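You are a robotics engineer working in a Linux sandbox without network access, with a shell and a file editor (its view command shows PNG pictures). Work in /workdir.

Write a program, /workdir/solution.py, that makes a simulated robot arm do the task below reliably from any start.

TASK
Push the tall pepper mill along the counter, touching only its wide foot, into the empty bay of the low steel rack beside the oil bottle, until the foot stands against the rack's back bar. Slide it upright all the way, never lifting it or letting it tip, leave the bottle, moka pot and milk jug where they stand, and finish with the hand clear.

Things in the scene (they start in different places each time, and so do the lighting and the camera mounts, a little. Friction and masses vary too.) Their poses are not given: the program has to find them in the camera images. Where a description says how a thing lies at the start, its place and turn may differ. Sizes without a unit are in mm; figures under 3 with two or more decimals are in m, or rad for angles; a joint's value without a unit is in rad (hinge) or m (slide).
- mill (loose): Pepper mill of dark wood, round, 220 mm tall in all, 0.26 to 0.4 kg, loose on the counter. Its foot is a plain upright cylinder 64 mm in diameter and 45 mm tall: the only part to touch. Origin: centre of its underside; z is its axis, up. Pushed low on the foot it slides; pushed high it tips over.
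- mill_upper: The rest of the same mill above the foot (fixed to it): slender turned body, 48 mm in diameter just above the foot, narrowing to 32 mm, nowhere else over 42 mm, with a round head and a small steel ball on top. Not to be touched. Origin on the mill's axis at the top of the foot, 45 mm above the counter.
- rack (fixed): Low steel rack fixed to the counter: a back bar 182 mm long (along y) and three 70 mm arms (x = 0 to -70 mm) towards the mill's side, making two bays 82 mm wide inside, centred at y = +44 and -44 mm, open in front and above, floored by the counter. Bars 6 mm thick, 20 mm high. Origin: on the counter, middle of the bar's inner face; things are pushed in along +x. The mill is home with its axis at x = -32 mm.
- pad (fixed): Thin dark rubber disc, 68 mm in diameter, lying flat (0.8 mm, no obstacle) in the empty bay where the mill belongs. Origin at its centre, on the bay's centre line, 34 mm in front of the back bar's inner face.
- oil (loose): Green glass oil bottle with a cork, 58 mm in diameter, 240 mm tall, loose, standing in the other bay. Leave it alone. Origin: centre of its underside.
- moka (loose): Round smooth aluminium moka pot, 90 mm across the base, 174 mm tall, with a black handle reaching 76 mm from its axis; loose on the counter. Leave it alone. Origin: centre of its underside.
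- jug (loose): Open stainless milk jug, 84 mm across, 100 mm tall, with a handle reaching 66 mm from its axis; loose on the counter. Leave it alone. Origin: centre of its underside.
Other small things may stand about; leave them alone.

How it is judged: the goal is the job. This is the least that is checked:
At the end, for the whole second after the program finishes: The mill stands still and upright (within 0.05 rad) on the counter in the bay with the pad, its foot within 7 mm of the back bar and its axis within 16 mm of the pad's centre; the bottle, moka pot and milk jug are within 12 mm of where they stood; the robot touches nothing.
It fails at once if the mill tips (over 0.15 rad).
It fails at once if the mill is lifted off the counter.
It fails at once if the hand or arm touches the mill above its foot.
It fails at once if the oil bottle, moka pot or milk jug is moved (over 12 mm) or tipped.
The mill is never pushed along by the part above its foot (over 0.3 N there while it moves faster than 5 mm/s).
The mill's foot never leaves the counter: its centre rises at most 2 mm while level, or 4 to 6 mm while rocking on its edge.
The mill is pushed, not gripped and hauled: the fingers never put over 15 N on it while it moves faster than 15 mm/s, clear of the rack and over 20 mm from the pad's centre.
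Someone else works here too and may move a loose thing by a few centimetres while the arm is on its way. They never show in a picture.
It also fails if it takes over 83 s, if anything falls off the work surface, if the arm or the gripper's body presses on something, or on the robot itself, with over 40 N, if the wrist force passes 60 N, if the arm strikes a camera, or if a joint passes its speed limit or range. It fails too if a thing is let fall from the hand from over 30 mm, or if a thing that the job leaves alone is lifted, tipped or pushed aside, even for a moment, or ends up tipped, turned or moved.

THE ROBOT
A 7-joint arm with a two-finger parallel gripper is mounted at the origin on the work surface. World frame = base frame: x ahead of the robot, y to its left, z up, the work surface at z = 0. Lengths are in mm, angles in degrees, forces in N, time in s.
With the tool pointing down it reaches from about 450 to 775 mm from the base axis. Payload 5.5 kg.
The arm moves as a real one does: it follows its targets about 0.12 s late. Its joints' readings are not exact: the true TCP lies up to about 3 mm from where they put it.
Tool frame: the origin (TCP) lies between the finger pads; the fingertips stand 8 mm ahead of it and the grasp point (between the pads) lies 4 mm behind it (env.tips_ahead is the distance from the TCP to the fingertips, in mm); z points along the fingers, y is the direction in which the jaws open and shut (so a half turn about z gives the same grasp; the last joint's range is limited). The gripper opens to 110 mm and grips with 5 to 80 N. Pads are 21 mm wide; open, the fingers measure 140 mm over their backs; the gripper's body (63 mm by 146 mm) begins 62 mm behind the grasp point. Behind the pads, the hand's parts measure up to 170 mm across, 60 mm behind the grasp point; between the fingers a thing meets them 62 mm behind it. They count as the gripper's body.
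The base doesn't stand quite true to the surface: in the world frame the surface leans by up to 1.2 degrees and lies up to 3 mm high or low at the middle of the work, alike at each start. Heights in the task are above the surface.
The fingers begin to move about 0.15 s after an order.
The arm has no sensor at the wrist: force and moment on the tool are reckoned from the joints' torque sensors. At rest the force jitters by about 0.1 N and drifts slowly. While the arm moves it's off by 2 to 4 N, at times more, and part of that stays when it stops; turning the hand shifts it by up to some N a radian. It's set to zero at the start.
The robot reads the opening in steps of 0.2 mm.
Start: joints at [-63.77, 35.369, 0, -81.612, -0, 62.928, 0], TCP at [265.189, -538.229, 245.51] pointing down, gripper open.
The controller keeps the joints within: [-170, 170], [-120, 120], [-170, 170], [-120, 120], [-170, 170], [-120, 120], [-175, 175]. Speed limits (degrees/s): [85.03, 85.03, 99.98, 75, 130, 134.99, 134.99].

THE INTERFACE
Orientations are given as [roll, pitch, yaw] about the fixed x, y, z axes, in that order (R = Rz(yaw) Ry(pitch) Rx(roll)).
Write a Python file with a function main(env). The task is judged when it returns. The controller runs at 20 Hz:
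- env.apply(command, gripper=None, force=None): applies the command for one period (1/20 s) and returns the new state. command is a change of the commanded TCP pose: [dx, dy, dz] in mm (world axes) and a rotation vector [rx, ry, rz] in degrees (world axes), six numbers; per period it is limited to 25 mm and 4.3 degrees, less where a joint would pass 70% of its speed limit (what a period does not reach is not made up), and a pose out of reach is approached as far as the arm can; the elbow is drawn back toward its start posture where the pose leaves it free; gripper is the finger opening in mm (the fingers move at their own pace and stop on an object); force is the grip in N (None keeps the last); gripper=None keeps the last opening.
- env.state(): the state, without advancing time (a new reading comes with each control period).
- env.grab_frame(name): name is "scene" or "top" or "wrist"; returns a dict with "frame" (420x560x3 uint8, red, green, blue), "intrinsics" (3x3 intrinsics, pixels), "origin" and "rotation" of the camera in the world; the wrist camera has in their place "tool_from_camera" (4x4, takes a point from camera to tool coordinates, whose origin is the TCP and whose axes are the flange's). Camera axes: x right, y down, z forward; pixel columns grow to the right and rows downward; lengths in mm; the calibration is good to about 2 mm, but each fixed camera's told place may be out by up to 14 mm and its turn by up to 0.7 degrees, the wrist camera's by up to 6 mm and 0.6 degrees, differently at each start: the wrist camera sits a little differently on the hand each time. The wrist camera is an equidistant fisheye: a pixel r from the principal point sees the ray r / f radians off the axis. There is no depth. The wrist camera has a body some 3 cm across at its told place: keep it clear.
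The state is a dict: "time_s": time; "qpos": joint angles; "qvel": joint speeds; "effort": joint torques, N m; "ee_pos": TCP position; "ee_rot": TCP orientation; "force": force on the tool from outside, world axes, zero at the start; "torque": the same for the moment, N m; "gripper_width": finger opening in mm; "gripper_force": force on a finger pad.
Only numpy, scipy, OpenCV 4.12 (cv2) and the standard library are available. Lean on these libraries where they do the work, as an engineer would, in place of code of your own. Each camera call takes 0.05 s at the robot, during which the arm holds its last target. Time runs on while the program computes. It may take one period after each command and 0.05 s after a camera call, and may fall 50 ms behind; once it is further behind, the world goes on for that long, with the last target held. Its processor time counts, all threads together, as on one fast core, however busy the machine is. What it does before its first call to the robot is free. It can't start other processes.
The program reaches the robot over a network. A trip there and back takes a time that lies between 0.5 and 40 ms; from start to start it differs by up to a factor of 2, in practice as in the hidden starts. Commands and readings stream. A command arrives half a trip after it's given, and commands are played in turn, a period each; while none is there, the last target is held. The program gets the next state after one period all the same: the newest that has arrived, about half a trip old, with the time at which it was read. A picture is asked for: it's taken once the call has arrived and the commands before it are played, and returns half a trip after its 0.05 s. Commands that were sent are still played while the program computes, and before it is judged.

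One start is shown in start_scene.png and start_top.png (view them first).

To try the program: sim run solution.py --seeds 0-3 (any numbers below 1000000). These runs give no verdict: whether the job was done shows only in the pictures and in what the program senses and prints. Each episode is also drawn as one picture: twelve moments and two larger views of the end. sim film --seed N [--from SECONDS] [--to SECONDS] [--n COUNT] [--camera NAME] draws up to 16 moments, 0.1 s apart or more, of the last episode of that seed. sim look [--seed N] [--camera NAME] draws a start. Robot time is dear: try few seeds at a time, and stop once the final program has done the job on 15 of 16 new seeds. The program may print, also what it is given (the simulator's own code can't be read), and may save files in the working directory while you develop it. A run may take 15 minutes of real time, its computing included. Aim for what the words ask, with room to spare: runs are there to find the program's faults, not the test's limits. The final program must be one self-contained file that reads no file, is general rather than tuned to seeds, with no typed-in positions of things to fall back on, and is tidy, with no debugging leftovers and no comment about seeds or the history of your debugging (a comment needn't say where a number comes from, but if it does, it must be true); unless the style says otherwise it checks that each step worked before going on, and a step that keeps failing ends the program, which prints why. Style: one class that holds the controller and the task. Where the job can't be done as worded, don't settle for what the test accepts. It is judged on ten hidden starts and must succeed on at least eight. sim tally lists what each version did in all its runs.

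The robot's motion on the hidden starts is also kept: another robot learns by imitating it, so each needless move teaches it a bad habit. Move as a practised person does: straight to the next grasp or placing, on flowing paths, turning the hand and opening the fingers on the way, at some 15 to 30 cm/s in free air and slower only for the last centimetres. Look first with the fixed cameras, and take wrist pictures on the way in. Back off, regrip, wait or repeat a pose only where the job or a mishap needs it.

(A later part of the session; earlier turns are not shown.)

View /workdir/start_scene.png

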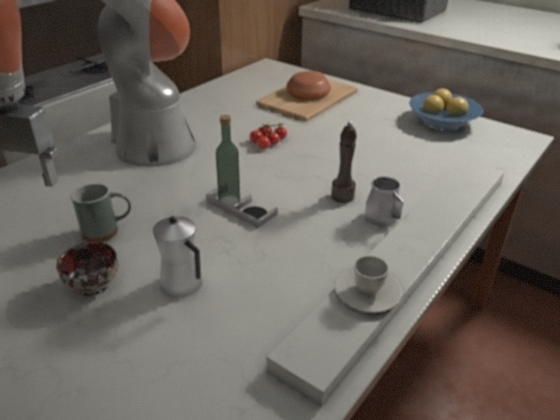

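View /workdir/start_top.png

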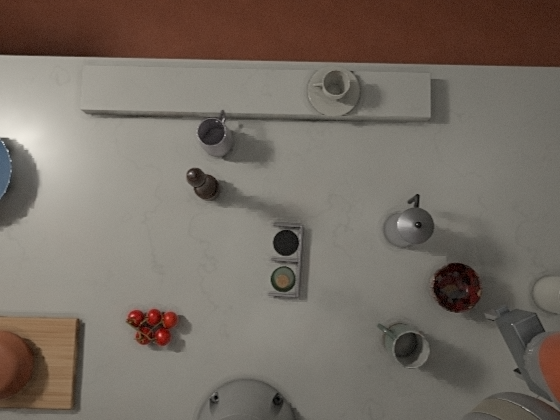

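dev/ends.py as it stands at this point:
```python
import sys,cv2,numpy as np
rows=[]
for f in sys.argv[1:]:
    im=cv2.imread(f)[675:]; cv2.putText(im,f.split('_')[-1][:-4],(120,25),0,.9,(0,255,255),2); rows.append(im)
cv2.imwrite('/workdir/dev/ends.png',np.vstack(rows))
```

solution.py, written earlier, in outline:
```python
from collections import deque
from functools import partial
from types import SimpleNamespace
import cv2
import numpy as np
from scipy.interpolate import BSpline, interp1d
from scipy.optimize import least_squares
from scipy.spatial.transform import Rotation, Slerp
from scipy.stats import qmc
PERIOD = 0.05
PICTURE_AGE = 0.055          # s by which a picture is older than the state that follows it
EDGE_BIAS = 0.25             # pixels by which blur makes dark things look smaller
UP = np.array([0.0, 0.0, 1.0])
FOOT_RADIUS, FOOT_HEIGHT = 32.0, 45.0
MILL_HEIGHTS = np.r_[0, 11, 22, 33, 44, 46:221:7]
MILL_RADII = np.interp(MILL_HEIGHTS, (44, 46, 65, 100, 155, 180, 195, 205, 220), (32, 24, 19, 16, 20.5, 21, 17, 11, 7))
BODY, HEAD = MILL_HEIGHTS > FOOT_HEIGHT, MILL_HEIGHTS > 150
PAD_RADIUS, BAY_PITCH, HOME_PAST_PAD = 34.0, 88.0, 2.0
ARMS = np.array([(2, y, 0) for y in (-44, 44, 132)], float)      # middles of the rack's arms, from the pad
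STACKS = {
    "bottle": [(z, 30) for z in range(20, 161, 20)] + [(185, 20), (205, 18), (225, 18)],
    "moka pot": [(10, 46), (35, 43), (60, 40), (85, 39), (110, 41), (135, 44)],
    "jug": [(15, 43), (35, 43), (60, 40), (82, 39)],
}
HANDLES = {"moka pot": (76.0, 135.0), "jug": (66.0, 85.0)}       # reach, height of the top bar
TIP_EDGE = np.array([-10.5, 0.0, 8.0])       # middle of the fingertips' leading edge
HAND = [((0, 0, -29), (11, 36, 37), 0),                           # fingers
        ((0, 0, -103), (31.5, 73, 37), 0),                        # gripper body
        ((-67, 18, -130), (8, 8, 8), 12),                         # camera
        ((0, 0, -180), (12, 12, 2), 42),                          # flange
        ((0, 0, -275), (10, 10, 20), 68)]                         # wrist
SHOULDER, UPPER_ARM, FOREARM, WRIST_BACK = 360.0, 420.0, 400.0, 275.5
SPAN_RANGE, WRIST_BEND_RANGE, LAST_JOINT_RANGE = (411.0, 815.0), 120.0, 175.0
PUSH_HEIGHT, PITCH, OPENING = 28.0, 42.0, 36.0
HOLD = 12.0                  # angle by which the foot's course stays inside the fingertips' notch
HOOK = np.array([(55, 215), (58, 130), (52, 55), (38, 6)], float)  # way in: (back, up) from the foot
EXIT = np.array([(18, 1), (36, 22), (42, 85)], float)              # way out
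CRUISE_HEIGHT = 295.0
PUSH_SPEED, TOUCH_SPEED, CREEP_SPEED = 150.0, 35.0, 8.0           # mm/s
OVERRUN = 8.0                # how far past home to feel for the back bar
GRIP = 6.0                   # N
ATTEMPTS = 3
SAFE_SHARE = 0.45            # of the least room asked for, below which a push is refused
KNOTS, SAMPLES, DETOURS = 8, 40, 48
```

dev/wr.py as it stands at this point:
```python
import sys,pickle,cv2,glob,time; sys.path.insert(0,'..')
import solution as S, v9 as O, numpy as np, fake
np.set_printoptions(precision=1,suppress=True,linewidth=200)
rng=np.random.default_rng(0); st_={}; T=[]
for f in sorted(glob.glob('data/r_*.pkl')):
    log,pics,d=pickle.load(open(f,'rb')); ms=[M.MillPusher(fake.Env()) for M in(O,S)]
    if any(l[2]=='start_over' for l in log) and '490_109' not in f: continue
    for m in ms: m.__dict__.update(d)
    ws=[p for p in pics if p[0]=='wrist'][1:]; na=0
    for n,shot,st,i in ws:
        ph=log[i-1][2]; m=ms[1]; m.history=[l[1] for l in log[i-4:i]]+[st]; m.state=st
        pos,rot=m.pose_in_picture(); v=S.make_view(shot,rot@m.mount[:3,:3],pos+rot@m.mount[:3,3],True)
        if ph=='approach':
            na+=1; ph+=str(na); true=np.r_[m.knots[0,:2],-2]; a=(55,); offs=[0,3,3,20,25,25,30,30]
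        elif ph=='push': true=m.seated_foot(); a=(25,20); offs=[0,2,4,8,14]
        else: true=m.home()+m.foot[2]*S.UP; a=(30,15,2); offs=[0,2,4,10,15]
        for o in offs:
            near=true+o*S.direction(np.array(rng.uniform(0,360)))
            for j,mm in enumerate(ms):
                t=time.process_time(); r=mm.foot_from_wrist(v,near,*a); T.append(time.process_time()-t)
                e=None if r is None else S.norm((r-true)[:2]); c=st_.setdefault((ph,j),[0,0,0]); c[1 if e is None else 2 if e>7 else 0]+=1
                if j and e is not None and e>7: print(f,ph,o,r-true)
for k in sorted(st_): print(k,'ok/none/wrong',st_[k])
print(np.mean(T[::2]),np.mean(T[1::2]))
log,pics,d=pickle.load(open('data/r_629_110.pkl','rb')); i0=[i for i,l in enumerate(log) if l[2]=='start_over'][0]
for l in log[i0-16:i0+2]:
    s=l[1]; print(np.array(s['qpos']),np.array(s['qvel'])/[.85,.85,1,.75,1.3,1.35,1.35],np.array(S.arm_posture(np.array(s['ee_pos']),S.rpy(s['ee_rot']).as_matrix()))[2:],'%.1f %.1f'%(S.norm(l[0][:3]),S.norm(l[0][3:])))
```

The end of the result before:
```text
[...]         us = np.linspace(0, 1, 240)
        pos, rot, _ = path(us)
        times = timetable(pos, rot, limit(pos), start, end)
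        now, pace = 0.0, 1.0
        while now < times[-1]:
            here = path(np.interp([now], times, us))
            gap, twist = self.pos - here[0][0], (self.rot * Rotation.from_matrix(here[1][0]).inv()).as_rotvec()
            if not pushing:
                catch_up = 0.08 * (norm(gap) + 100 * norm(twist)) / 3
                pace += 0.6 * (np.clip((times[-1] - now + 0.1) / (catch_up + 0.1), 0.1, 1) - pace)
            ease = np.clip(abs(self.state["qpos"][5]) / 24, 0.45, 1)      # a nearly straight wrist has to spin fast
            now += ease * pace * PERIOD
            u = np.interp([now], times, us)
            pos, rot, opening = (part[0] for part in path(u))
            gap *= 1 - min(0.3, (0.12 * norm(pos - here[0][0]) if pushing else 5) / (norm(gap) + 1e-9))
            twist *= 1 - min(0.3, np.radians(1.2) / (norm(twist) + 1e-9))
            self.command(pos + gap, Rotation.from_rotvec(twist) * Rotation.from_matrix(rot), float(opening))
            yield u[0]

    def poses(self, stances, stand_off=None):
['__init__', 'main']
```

```bash
cd /workdir/dev && sed -e "s/import solution as S, v9 as O/import solution as S, solution as O/" -e "/^log,pics,d=pickle.load(open('data\/r_629/,\$d" -e "s/^        pos,rot=m.pose_in_picture(); v=/        F=shot['frame'].astype('f4'); yy,xx=np.mgrid[:420,:560]; al=(float(sys.argv[1])*np.exp(-((xx-300)**2+(yy-200)**2)\/2\/130.**2))[...,None]; shot=dict(shot,frame=F*(1-al)+al*np.percentile(F.reshape(-1,3),70,axis=0)+rng.normal(0,1.5,F.shape)*al)\n        pos,rot=m.pose_in_picture(); v=/" -e "/if j and e is not None/d" -e "s/for j,mm in enumerate(ms)/for j,mm in enumerate(ms[1:])/" wr.py > wh.py; for a in 0 0.4 0.65; do echo haze $a; OMP_NUM_THREADS=1 python3 wh.py $a; done
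```

```text
haze 0
('approach1', 0) ok/none/wrong [73, 15, 40]
('approach2', 0) ok/none/wrong [128, 0, 0]
('approach3', 0) ok/none/wrong [125, 3, 0]
('finish', 0) ok/none/wrong [74, 6, 0]
('push', 0) ok/none/wrong [235, 0, 0]
0.012636967779999954 0.012585472355300874
haze 0.4
('approach1', 0) ok/none/wrong [39, 65, 24]
('approach2', 0) ok/none/wrong [113, 15, 0]
('approach3', 0) ok/none/wrong [121, 7, 0]
('finish', 0) ok/none/wrong [53, 27, 0]
('push', 0) ok/none/wrong [228, 7, 0]
0.012564783177142875 0.012516150936962752
haze 0.65
('approach1', 0) ok/none/wrong [0, 128, 0]
('approach2', 0) ok/none/wrong [40, 88, 0]
('approach3', 0) ok/none/wrong [40, 88, 0]
('finish', 0) ok/none/wrong [5, 75, 0]
('push', 0) ok/none/wrong [86, 146, 3]
0.01258971410571429 0.012532335977077405
```

```bash
cd /workdir && mkdir -p dev/wl && for s in 1081 1184 1010 $(seq 1100 1176); do f=$(sim look --seed $s --camera wrist | sed 's/picture: //'); mv $f dev/wl/w_$s.png; done; python3 - <<'E'
import cv2,glob,numpy as np
F=sorted(glob.glob('dev/wl/w_*.png')); I=[]
for f in F:
    im=cv2.resize(cv2.imread(f),(200,150),interpolation=cv2.INTER_AREA); cv2.putText(im,f[-8:-4],(2,12),0,.4,(0,255,255)); I.append(im)
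cv2.imwrite('dev/o2.png',np.vstack([np.hstack(I[r*10:r*10+10]) for r in range(8)]))
E
```

View /workdir/dev/o2.png

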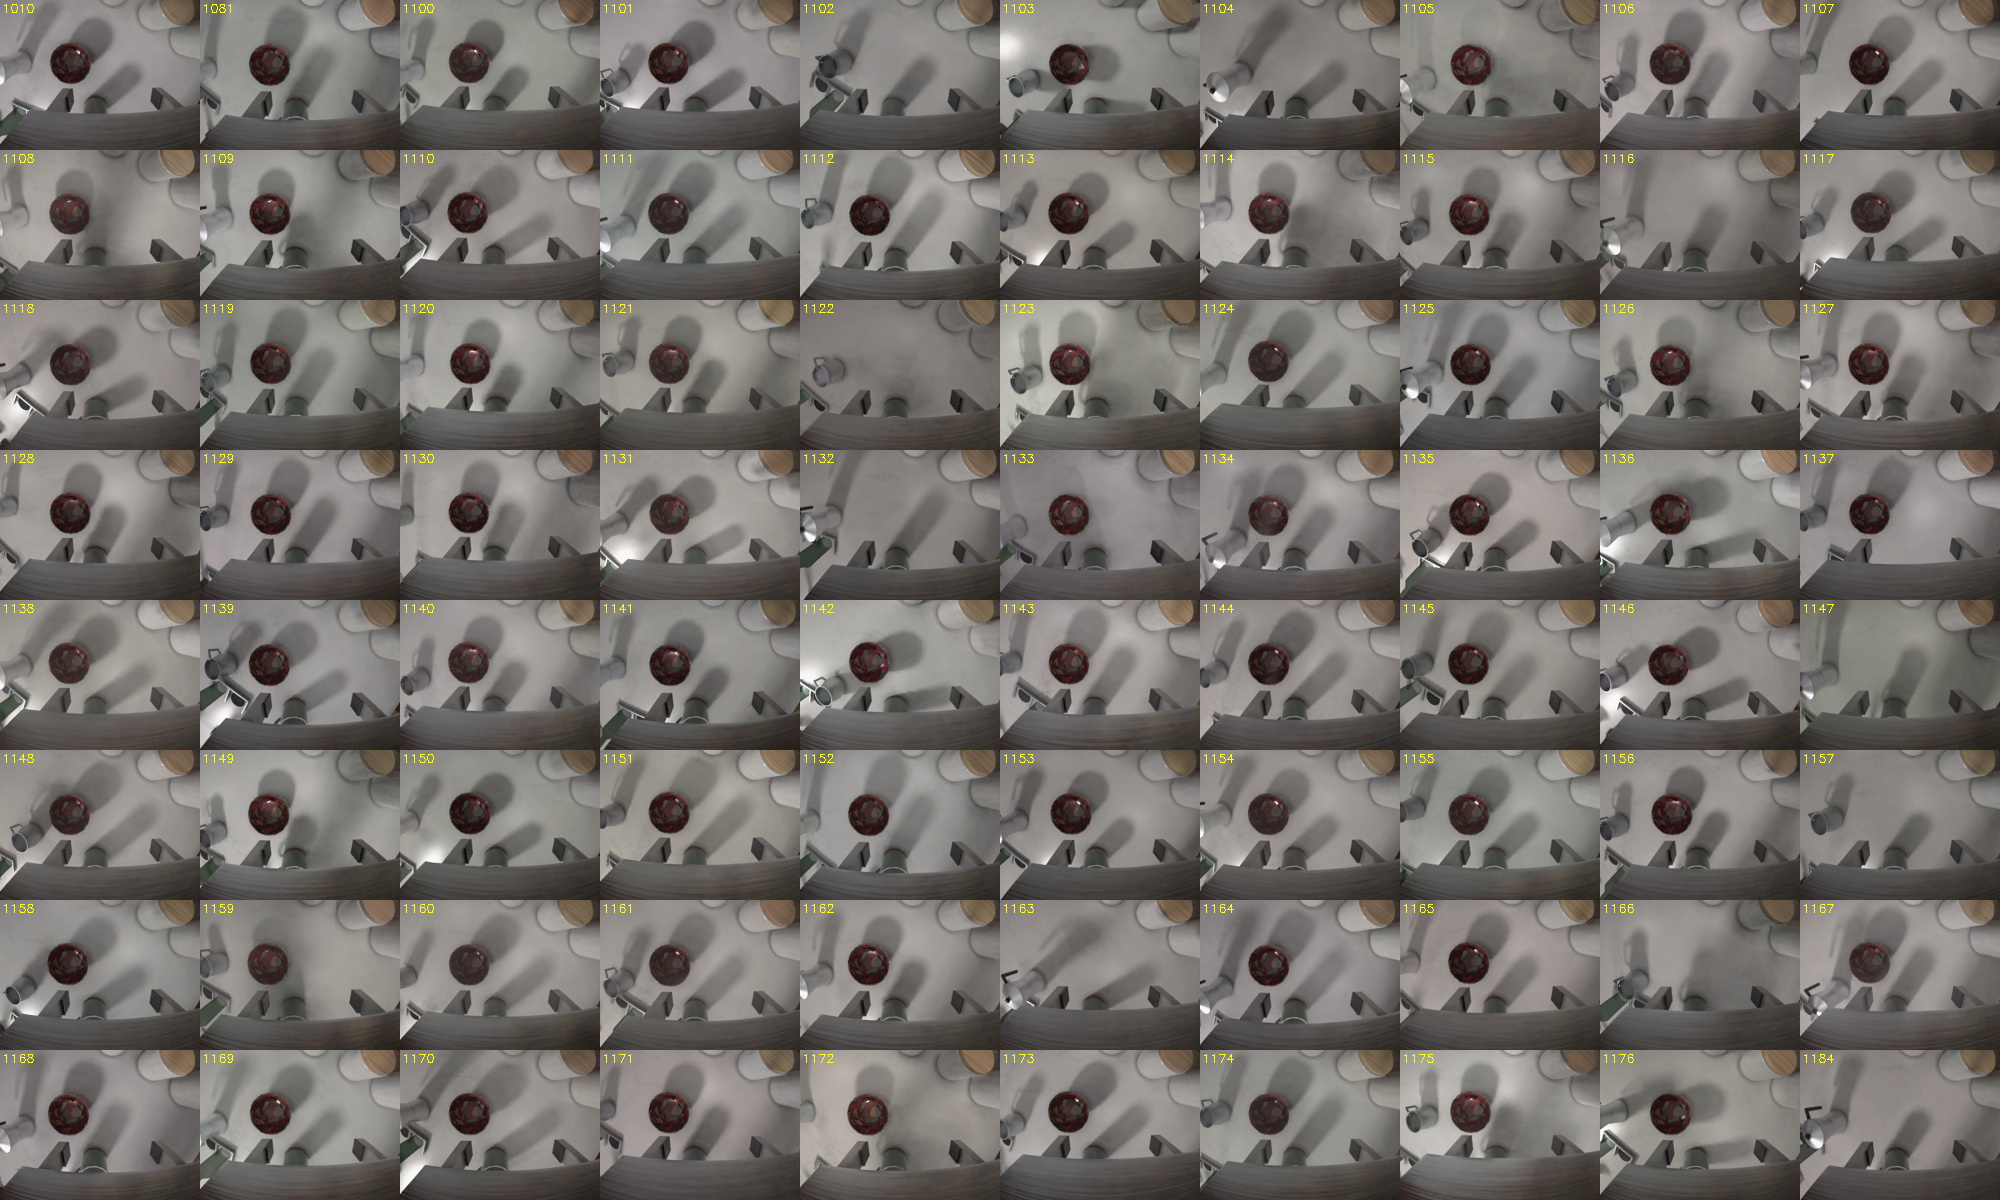

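```bash
cd /workdir && md5sum solution.py && sim run solution.py --seeds 300-303 && python3 dev/ends.py $(ls pics/film_*_30[0-3].png)
```

View /workdir/dev/ends.png

```text
0bbc9dbf42ba91779caa749ee6df7e69  solution.py
seed 300: ran (15.16 s, 0.65 s of it while the program computed)
  peaks (forces smoothed over 0.04 s; joint_speed as a share of its limit): {'wrist_N': 5.26, 'joint_speed': 0.52}; upsets: ['mill was moved 15 mm at 4.7 s']
  printed:
    The mill stands in its bay, against the back bar.
seed 301: ran (14.17 s, 0.55 s of it while the program computed)
  peaks (forces smoothed over 0.04 s; joint_speed as a share of its limit): {'wrist_N': 6.03, 'joint_speed': 0.52}; upsets: ['mill was moved 23 mm at 4.0 s']
  printed:
    The mill stands in its bay, against the back bar.
seed 302: ran (14.0 s, 0.42 s of it while the program computed)
  peaks (forces smoothed over 0.04 s; joint_speed as a share of its limit): {'wrist_N': 5.46, 'joint_speed': 0.51}; upsets: ['mill was moved 35 mm at 3.8 s']
  printed:
    The mill stands in its bay, against the back bar.
seed 303: ran (13.63 s, 0.4 s of it while the program computed)
  peaks (forces smoothed over 0.04 s; joint_speed as a share of its limit): {'wrist_N': 5.41, 'joint_speed': 0.51}
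  printed:
    The mill stands in its bay, against the back bar.
seed 300 drawn, picture: /workdir/pics/film_57_300.png
seed 301 drawn, picture: /workdir/pics/film_57_301.png
seed 302 drawn, picture: /workdir/pics/film_57_302.png
seed 303 drawn, picture: /workdir/pics/film_57_303.png
4 run
```

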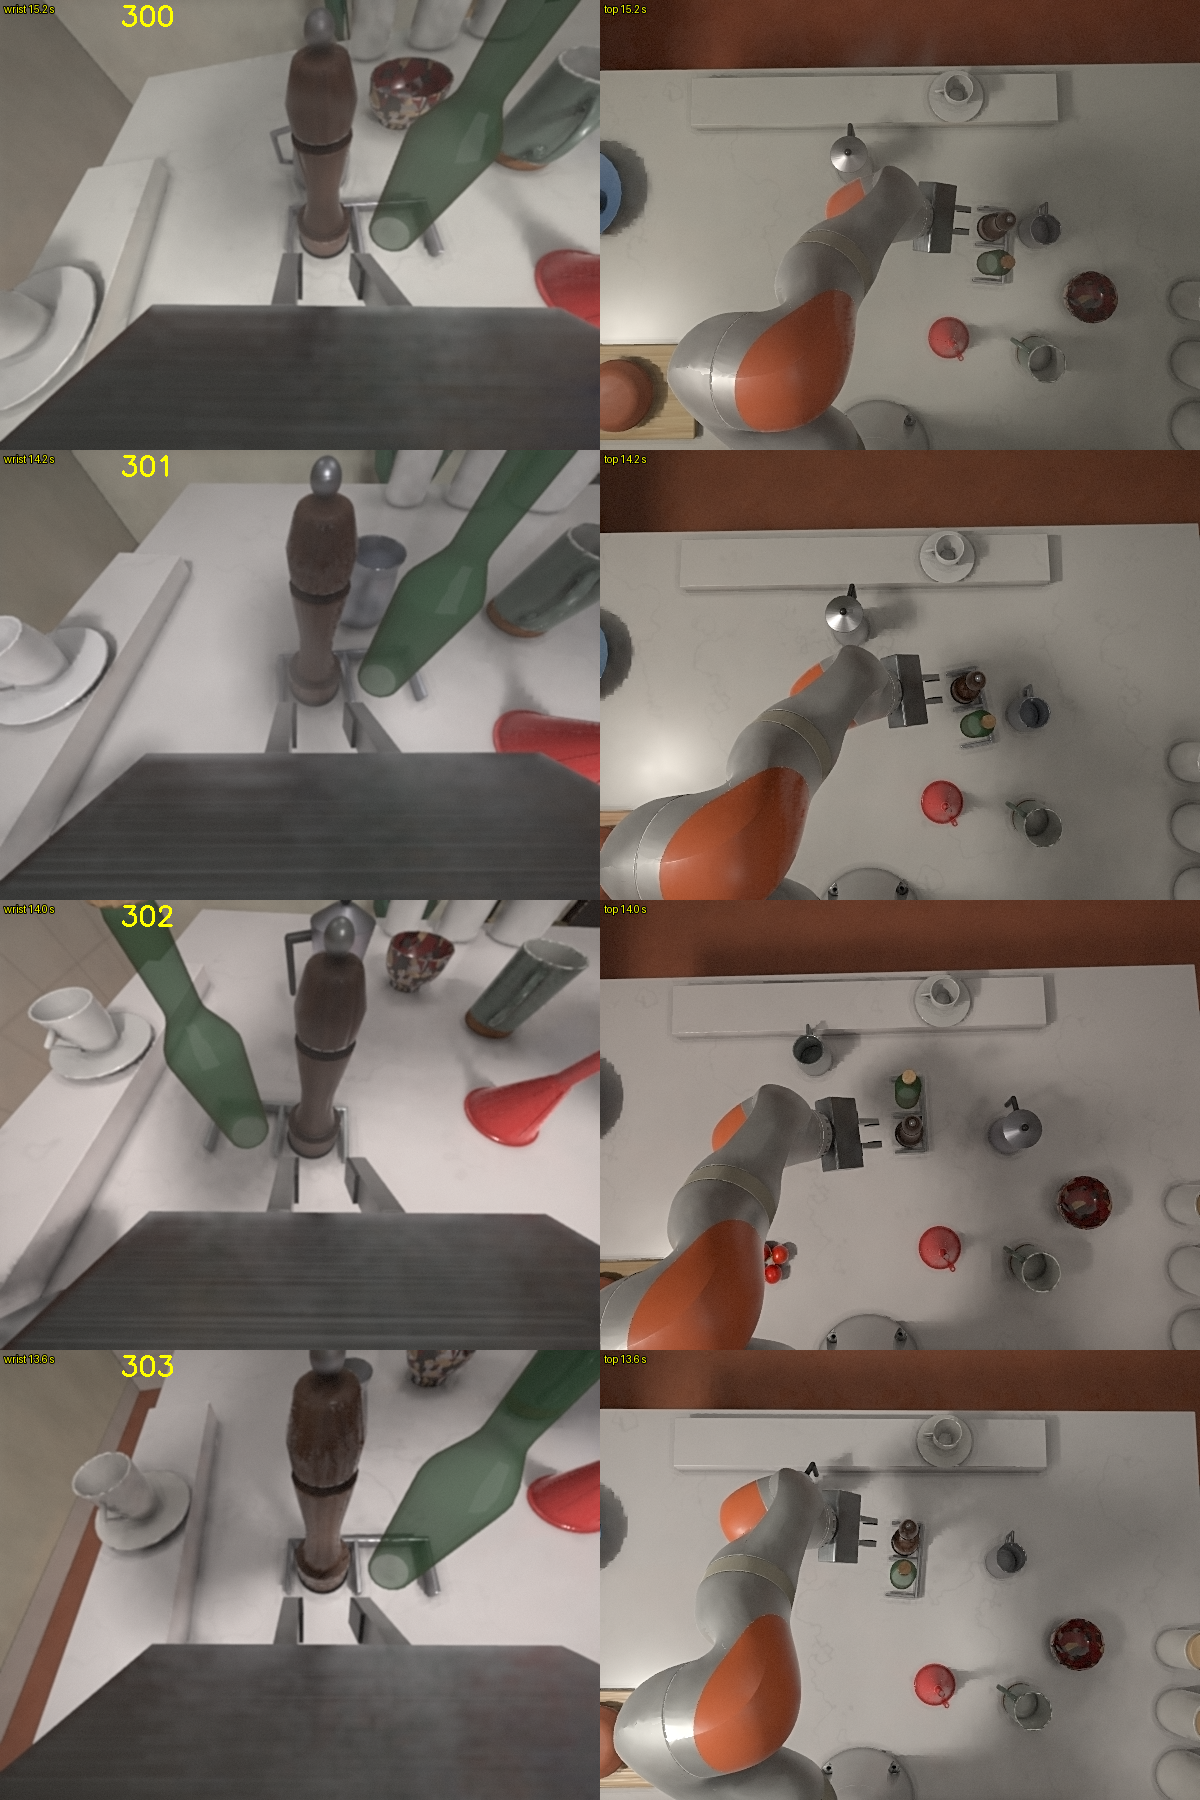

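```bash
cd /workdir && sim run solution.py --seeds 304-307 && python3 dev/ends.py $(ls pics/film_*_30[4-7].png)
```

View /workdir/dev/ends.png

```text
seed 304: ran (12.22 s, 0.4 s of it while the program computed)
  peaks (forces smoothed over 0.04 s; joint_speed as a share of its limit): {'wrist_N': 5.72, 'joint_speed': 0.59}
  printed:
    The mill stands in its bay, against the back bar.
seed 305: ran (12.53 s, 0.53 s of it while the program computed)
  peaks (forces smoothed over 0.04 s; joint_speed as a share of its limit): {'wrist_N': 5.16, 'joint_speed': 0.53}; upsets: ['mill was moved 32 mm at 2.9 s']
  printed:
    The mill stands in its bay, against the back bar.
seed 306: ran (15.88 s, 0.52 s of it while the program computed)
  peaks (forces smoothed over 0.04 s; joint_speed as a share of its limit): {'wrist_N': 5.23, 'joint_speed': 0.49}; upsets: ['mill was moved 31 mm at 3.5 s']
  printed:
    The mill stands in its bay, against the back bar.
seed 307: ran (12.02 s, 0.52 s of it while the program computed)
  peaks (forces smoothed over 0.04 s; joint_speed as a share of its limit): {'wrist_N': 4.97, 'joint_speed': 0.51}
  printed:
    The mill stands in its bay, against the back bar.
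seed 304 drawn, picture: /workdir/pics/film_61_304.png
seed 305 drawn, picture: /workdir/pics/film_61_305.png
seed 306 drawn, picture: /workdir/pics/film_61_306.png
seed 307 drawn, picture: /workdir/pics/film_61_307.png
4 run
```

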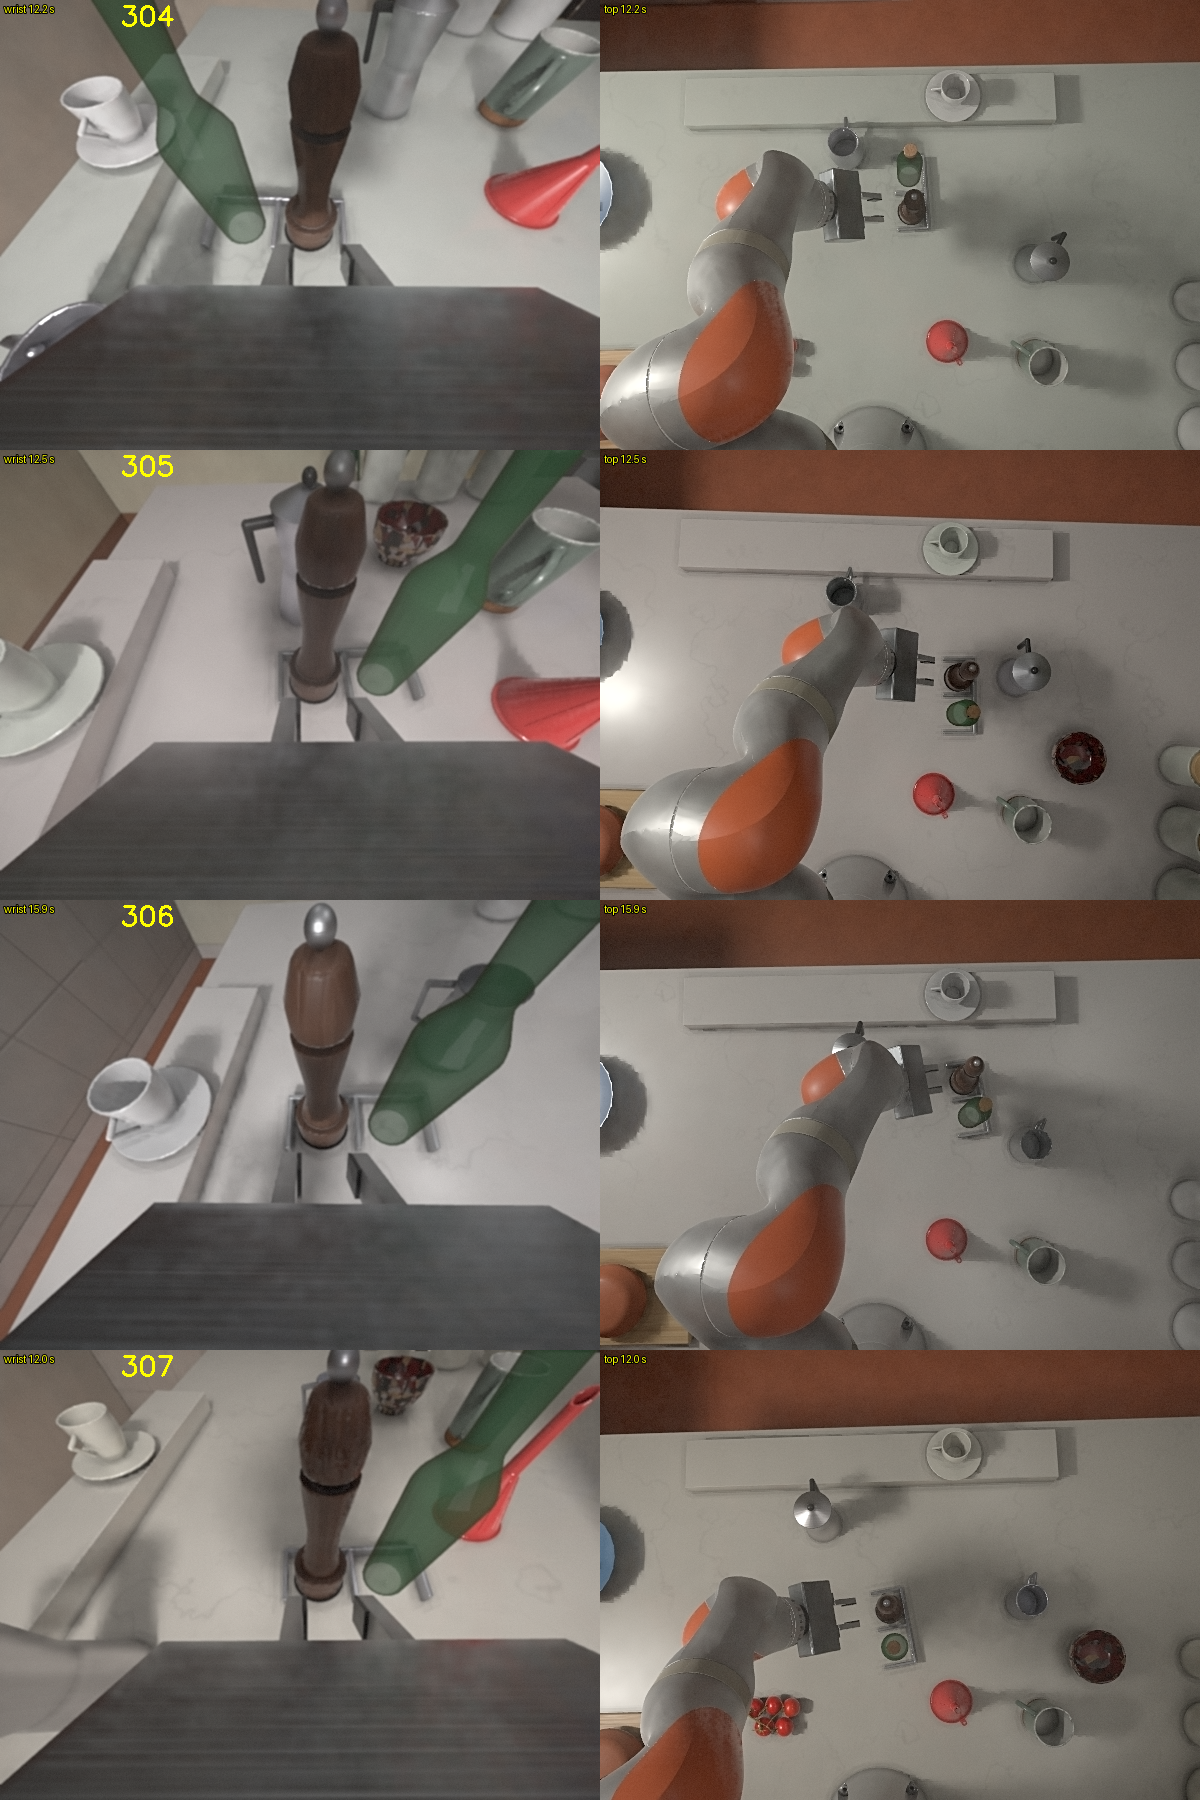

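```bash
cd /workdir && sim run solution.py --seeds 308-311 && python3 dev/ends.py $(ls pics/film_*_30[89].png pics/film_*_31[01].png)
```

View /workdir/dev/ends.png

```text
seed 308: ran (12.34 s, 0.33 s of it while the program computed)
  peaks (forces smoothed over 0.04 s; joint_speed as a share of its limit): {'wrist_N': 5.05, 'joint_speed': 0.53}; upsets: ['mill was moved 21 mm at 3.3 s']
  printed:
    The mill stands in its bay, against the back bar.
seed 309: ran (11.74 s, 0.71 s of it while the program computed)
  peaks (forces smoothed over 0.04 s; joint_speed as a share of its limit): {'wrist_N': 5.23, 'joint_speed': 0.54}
  printed:
    The mill stands in its bay, against the back bar.
seed 310: ran (12.35 s, 0.35 s of it while the program computed)
  peaks (forces smoothed over 0.04 s; joint_speed as a share of its limit): {'wrist_N': 5.1, 'joint_speed': 0.52}
  printed:
    The mill stands in its bay, against the back bar.
seed 311: ran (13.79 s, 0.56 s of it while the program computed)
  peaks (forces smoothed over 0.04 s; joint_speed as a share of its limit): {'wrist_N': 6.02, 'joint_speed': 0.52}
  printed:
    The mill stands in its bay, against the back bar.
seed 308 drawn, picture: /workdir/pics/film_65_308.png
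seed 309 drawn, picture: /workdir/pics/film_65_309.png
seed 310 drawn, picture: /workdir/pics/film_65_310.png
seed 311 drawn, picture: /workdir/pics/film_65_311.png
4 run
```

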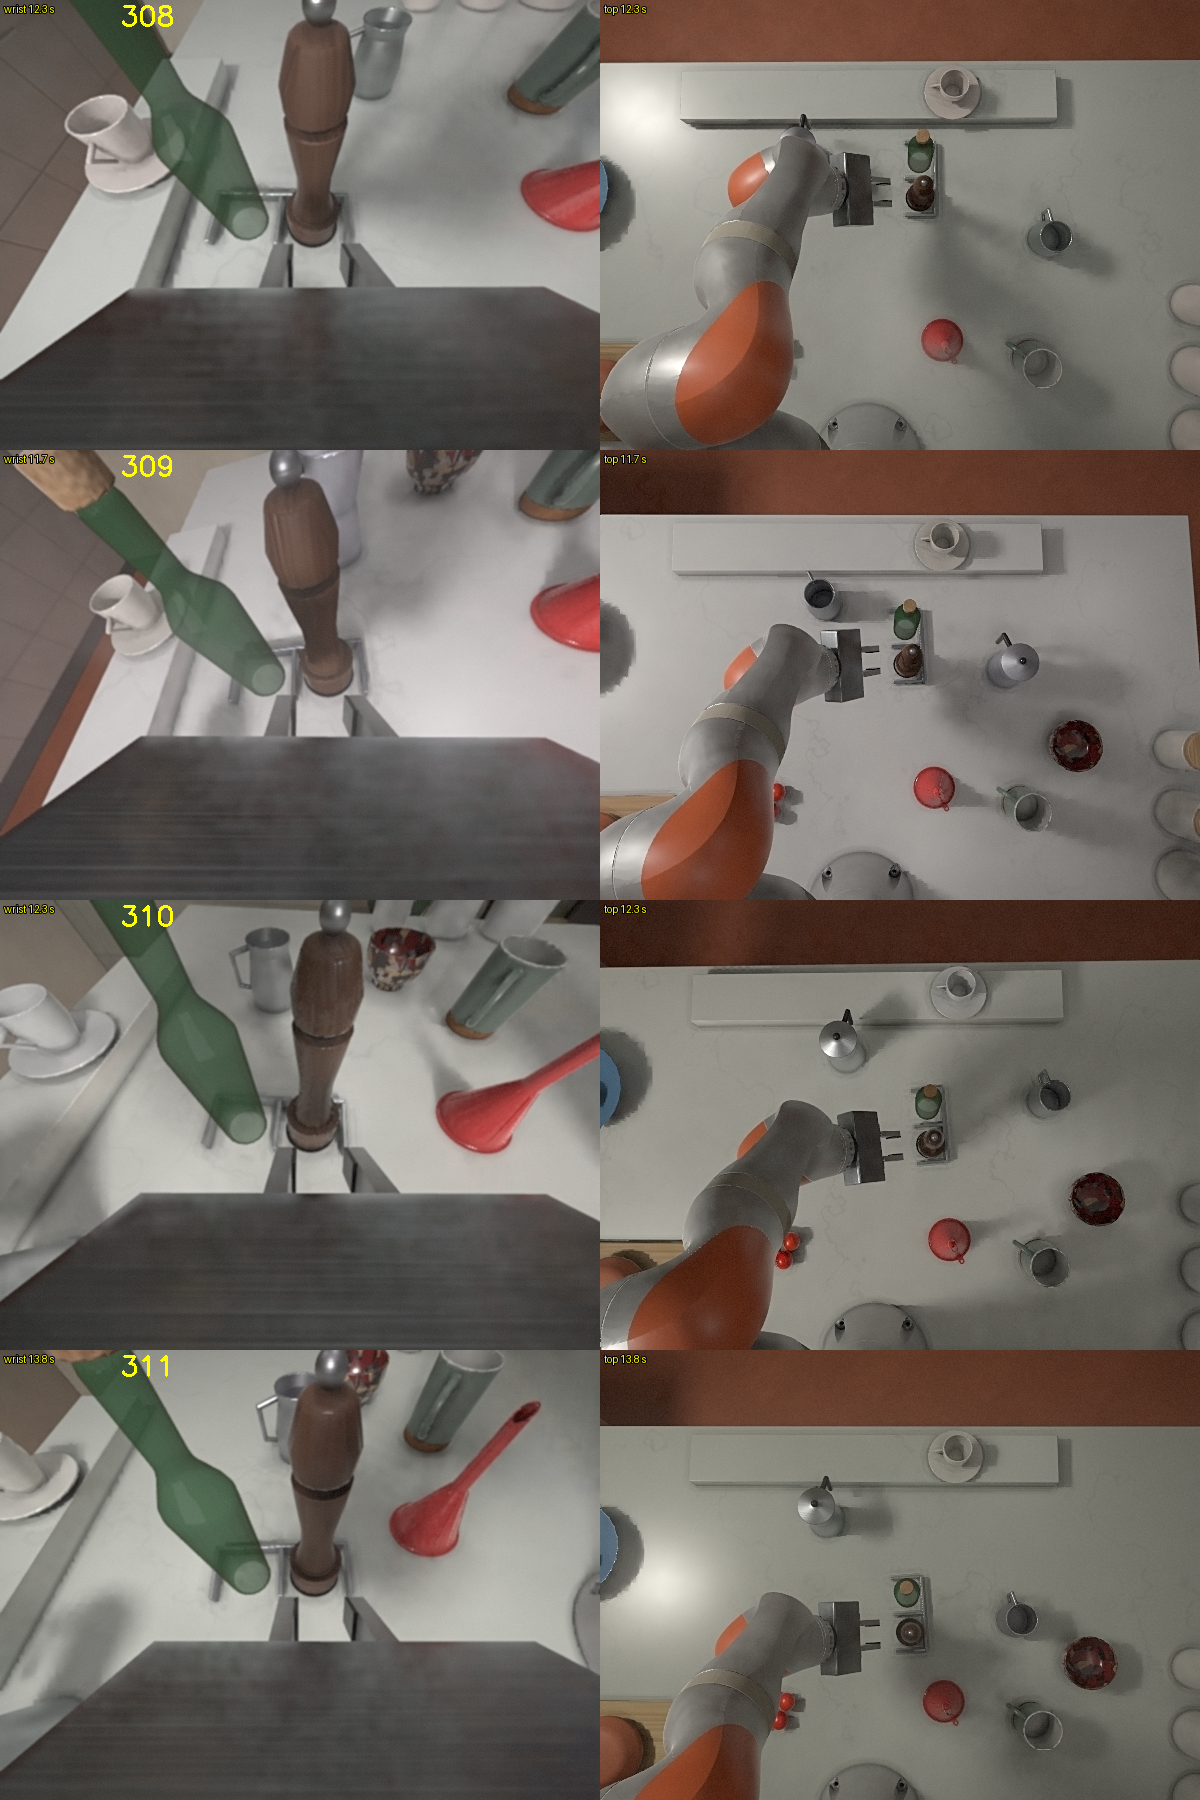

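```bash
cd /workdir && sim run solution.py --seeds 312-315 && python3 dev/ends.py $(ls pics/film_*_31[2-5].png); sim tally | tail -5; md5sum solution.py
```

View /workdir/dev/ends.png

```text
seed 312: ran (14.41 s, 0.44 s of it while the program computed)
  peaks (forces smoothed over 0.04 s; joint_speed as a share of its limit): {'wrist_N': 5.01, 'joint_speed': 0.57}; upsets: ['mill was moved 31 mm at 4.0 s']
  printed:
    The mill stands in its bay, against the back bar.
seed 313: ran (9.92 s, 8.49 s of it while the program computed)
  peaks (forces smoothed over 0.04 s; joint_speed as a share of its limit): {'wrist_N': 0.05, 'joint_speed': 0.0}
  printed:
    Stopped: the hand has no room to push the mill into the bay without touching something.
seed 314: ran (15.56 s, 2.3 s of it while the program computed)
  peaks (forces smoothed over 0.04 s; joint_speed as a share of its limit): {'wrist_N': 4.84, 'joint_speed': 0.54}; upsets: ['mill was moved 18 mm at 5.5 s']
  printed:
    The mill stands in its bay, against the back bar.
seed 315: ran (11.97 s, 0.43 s of it while the program computed)
  peaks (forces smoothed over 0.04 s; joint_speed as a share of its limit): {'wrist_N': 4.83, 'joint_speed': 0.59}
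  printed:
    The mill stands in its bay, against the back bar.
seed 312 drawn, picture: /workdir/pics/film_69_312.png
seed 314 drawn, picture: /workdir/pics/film_69_314.png
seed 315 drawn, picture: /workdir/pics/film_69_315.png
4 run
version 7, dev/dbg.py: 4 runs, on seeds 2,10,23,55; peak wrist force 7 N, highest fall 0 mm, largest shift of a thing to be left alone 0 mm
version 8, solution.py: 12 runs, on seeds 200-211; peak wrist force 6 N, highest fall 0 mm, largest shift of a thing to be left alone 0 mm
version 9, dev/dbg.py: 4 runs, on seeds 69,1029,1081,1131; peak wrist force 6 N, highest fall 0 mm, largest shift of a thing to be left alone 0 mm
version 10, dev/dbg.py: 4 runs, on seeds 1029,1103,1108,1131; peak wrist force 6 N, highest fall 0 mm, largest shift of a thing to be left alone 0 mm
version 11, solution.py as it stands: 16 runs, on seeds 300-315; peak wrist force 6 N, highest fall 0 mm, largest shift of a thing to be left alone 0 mm
0bbc9dbf42ba91779caa749ee6df7e69  solution.py
```

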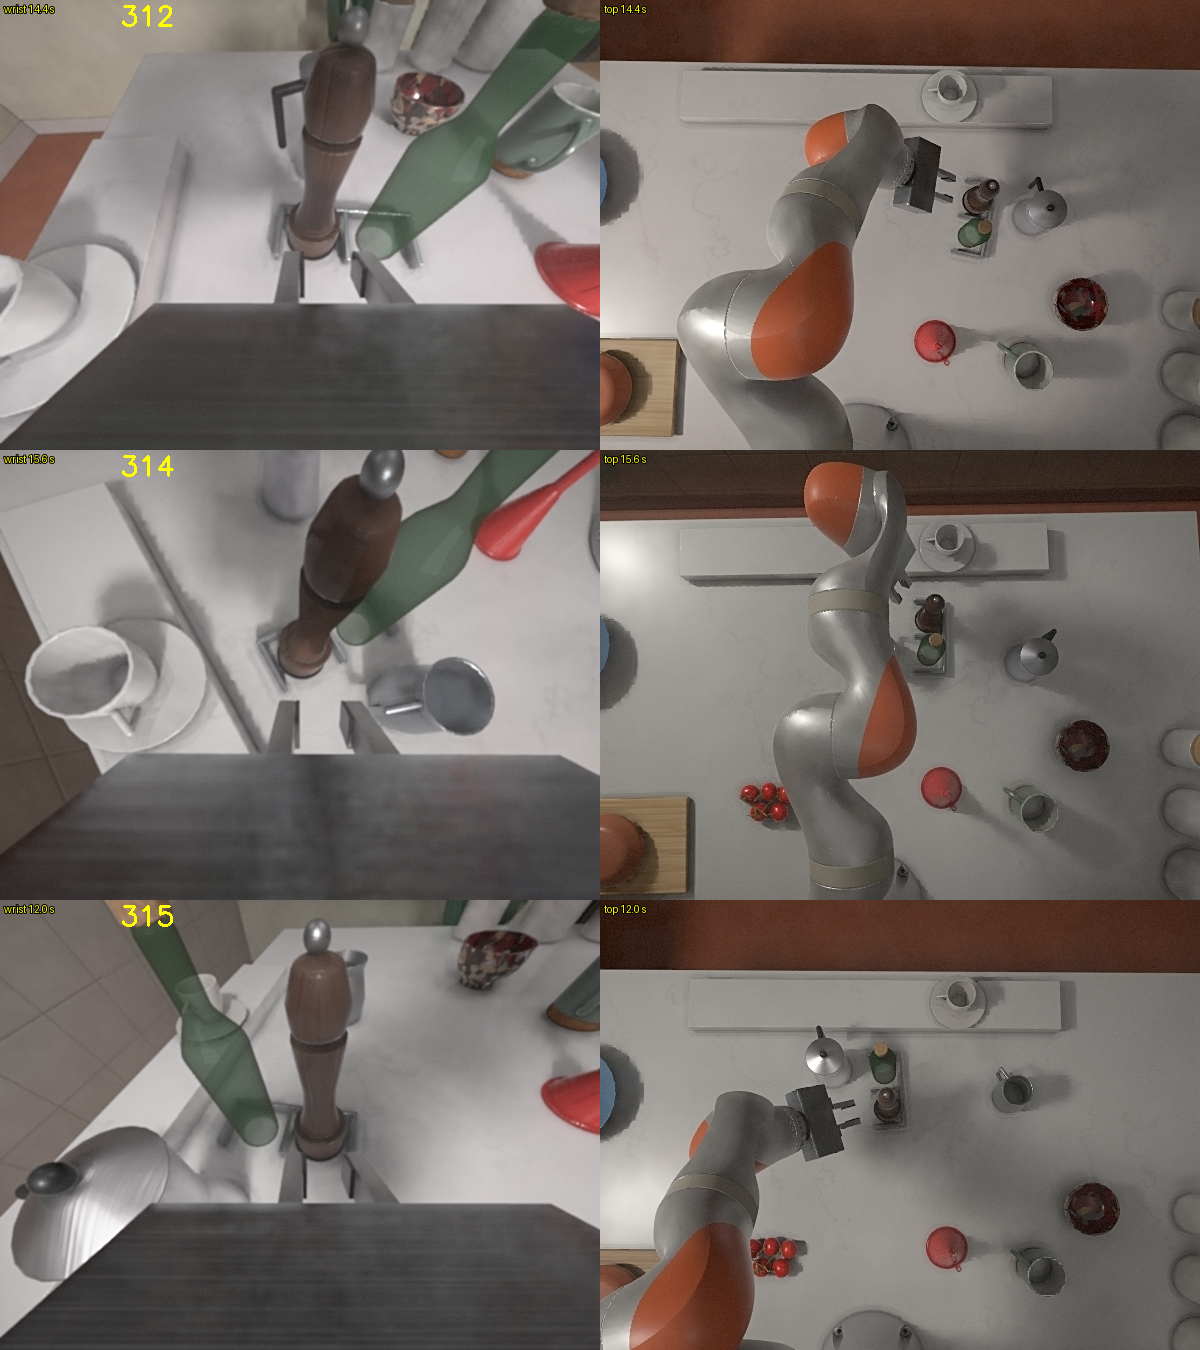

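```bash
cd /workdir && f=$(sim look --seed 313 --camera top | sed 's/picture: //'); cp $f dev/o2.png
```

View /workdir/dev/o2.png

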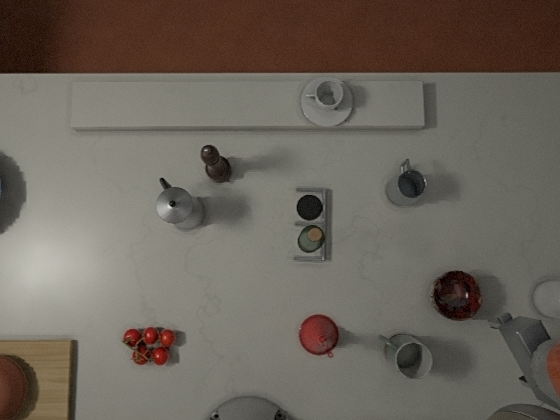

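```bash
cd /workdir/dev && OMP_NUM_THREADS=1 python3 - <<'E'
import sys; sys.path.insert(0,'..')
import solution as S, numpy as np, cv2, pickle, fake
np.set_printoptions(precision=0,suppress=True,linewidth=200)
K=pickle.load(open('data/s0.pkl','rb'))['top']['intrinsics']
s=dict(frame=cv2.imread('o2.png')[...,::-1].copy(),intrinsics=K)
m=S.MillPusher(fake.Env()); m.survey(S.make_view(s,S.rpy([-173.7,0,-90]).as_matrix(),[420,-80,1210.],False)); m.foot=m.mill.copy()
print(m.mill,m.pad,m.places,m.handles)
try: m.plan(); print('ok')
except RuntimeError as e: print(e)
g=m.obstacles(); n=len(g); room,least,_=m.margins(*S.whole_move(m.basis@m.knots),g)
nm=['hand']*n+['mill']*n+['mouth']*3+['fing']*(len(least)-2*n-13)+'tipz body upper cam rim spanlo spanhi q6lo q6hi q7'.split()
print([(a,round(r),i) for a,r,i,l in zip(nm,room.min(0),room.argmin(0),least) if r<l],m.knots[0],S.steering(m.basis@m.knots)[1].min())
E
md5sum ../solution.py
```

```text
[667.  90.   0.] [ 570. -142.    0.] {'bottle': array([ 480., -136.,    0.]), 'moka pot': array([558., 172.,   0.]), 'jug': array([ 614., -380.,    0.])} {'moka pot': np.float64(28.0), 'jug': np.float64(0.0)}
ok
[('hand', 5, np.int64(3)), ('fing', 5, np.int64(42)), ('tipz', 5, np.int64(8)), ('upper', 13, np.int64(4)), ('cam', 9, np.int64(4)), ('spanhi', 6, np.int64(0))] [ 667.   89.   20. -104.   14.   11.   12.] 7.298218025289366
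0bbc9dbf42ba91779caa749ee6df7e69  ../solution.py
```

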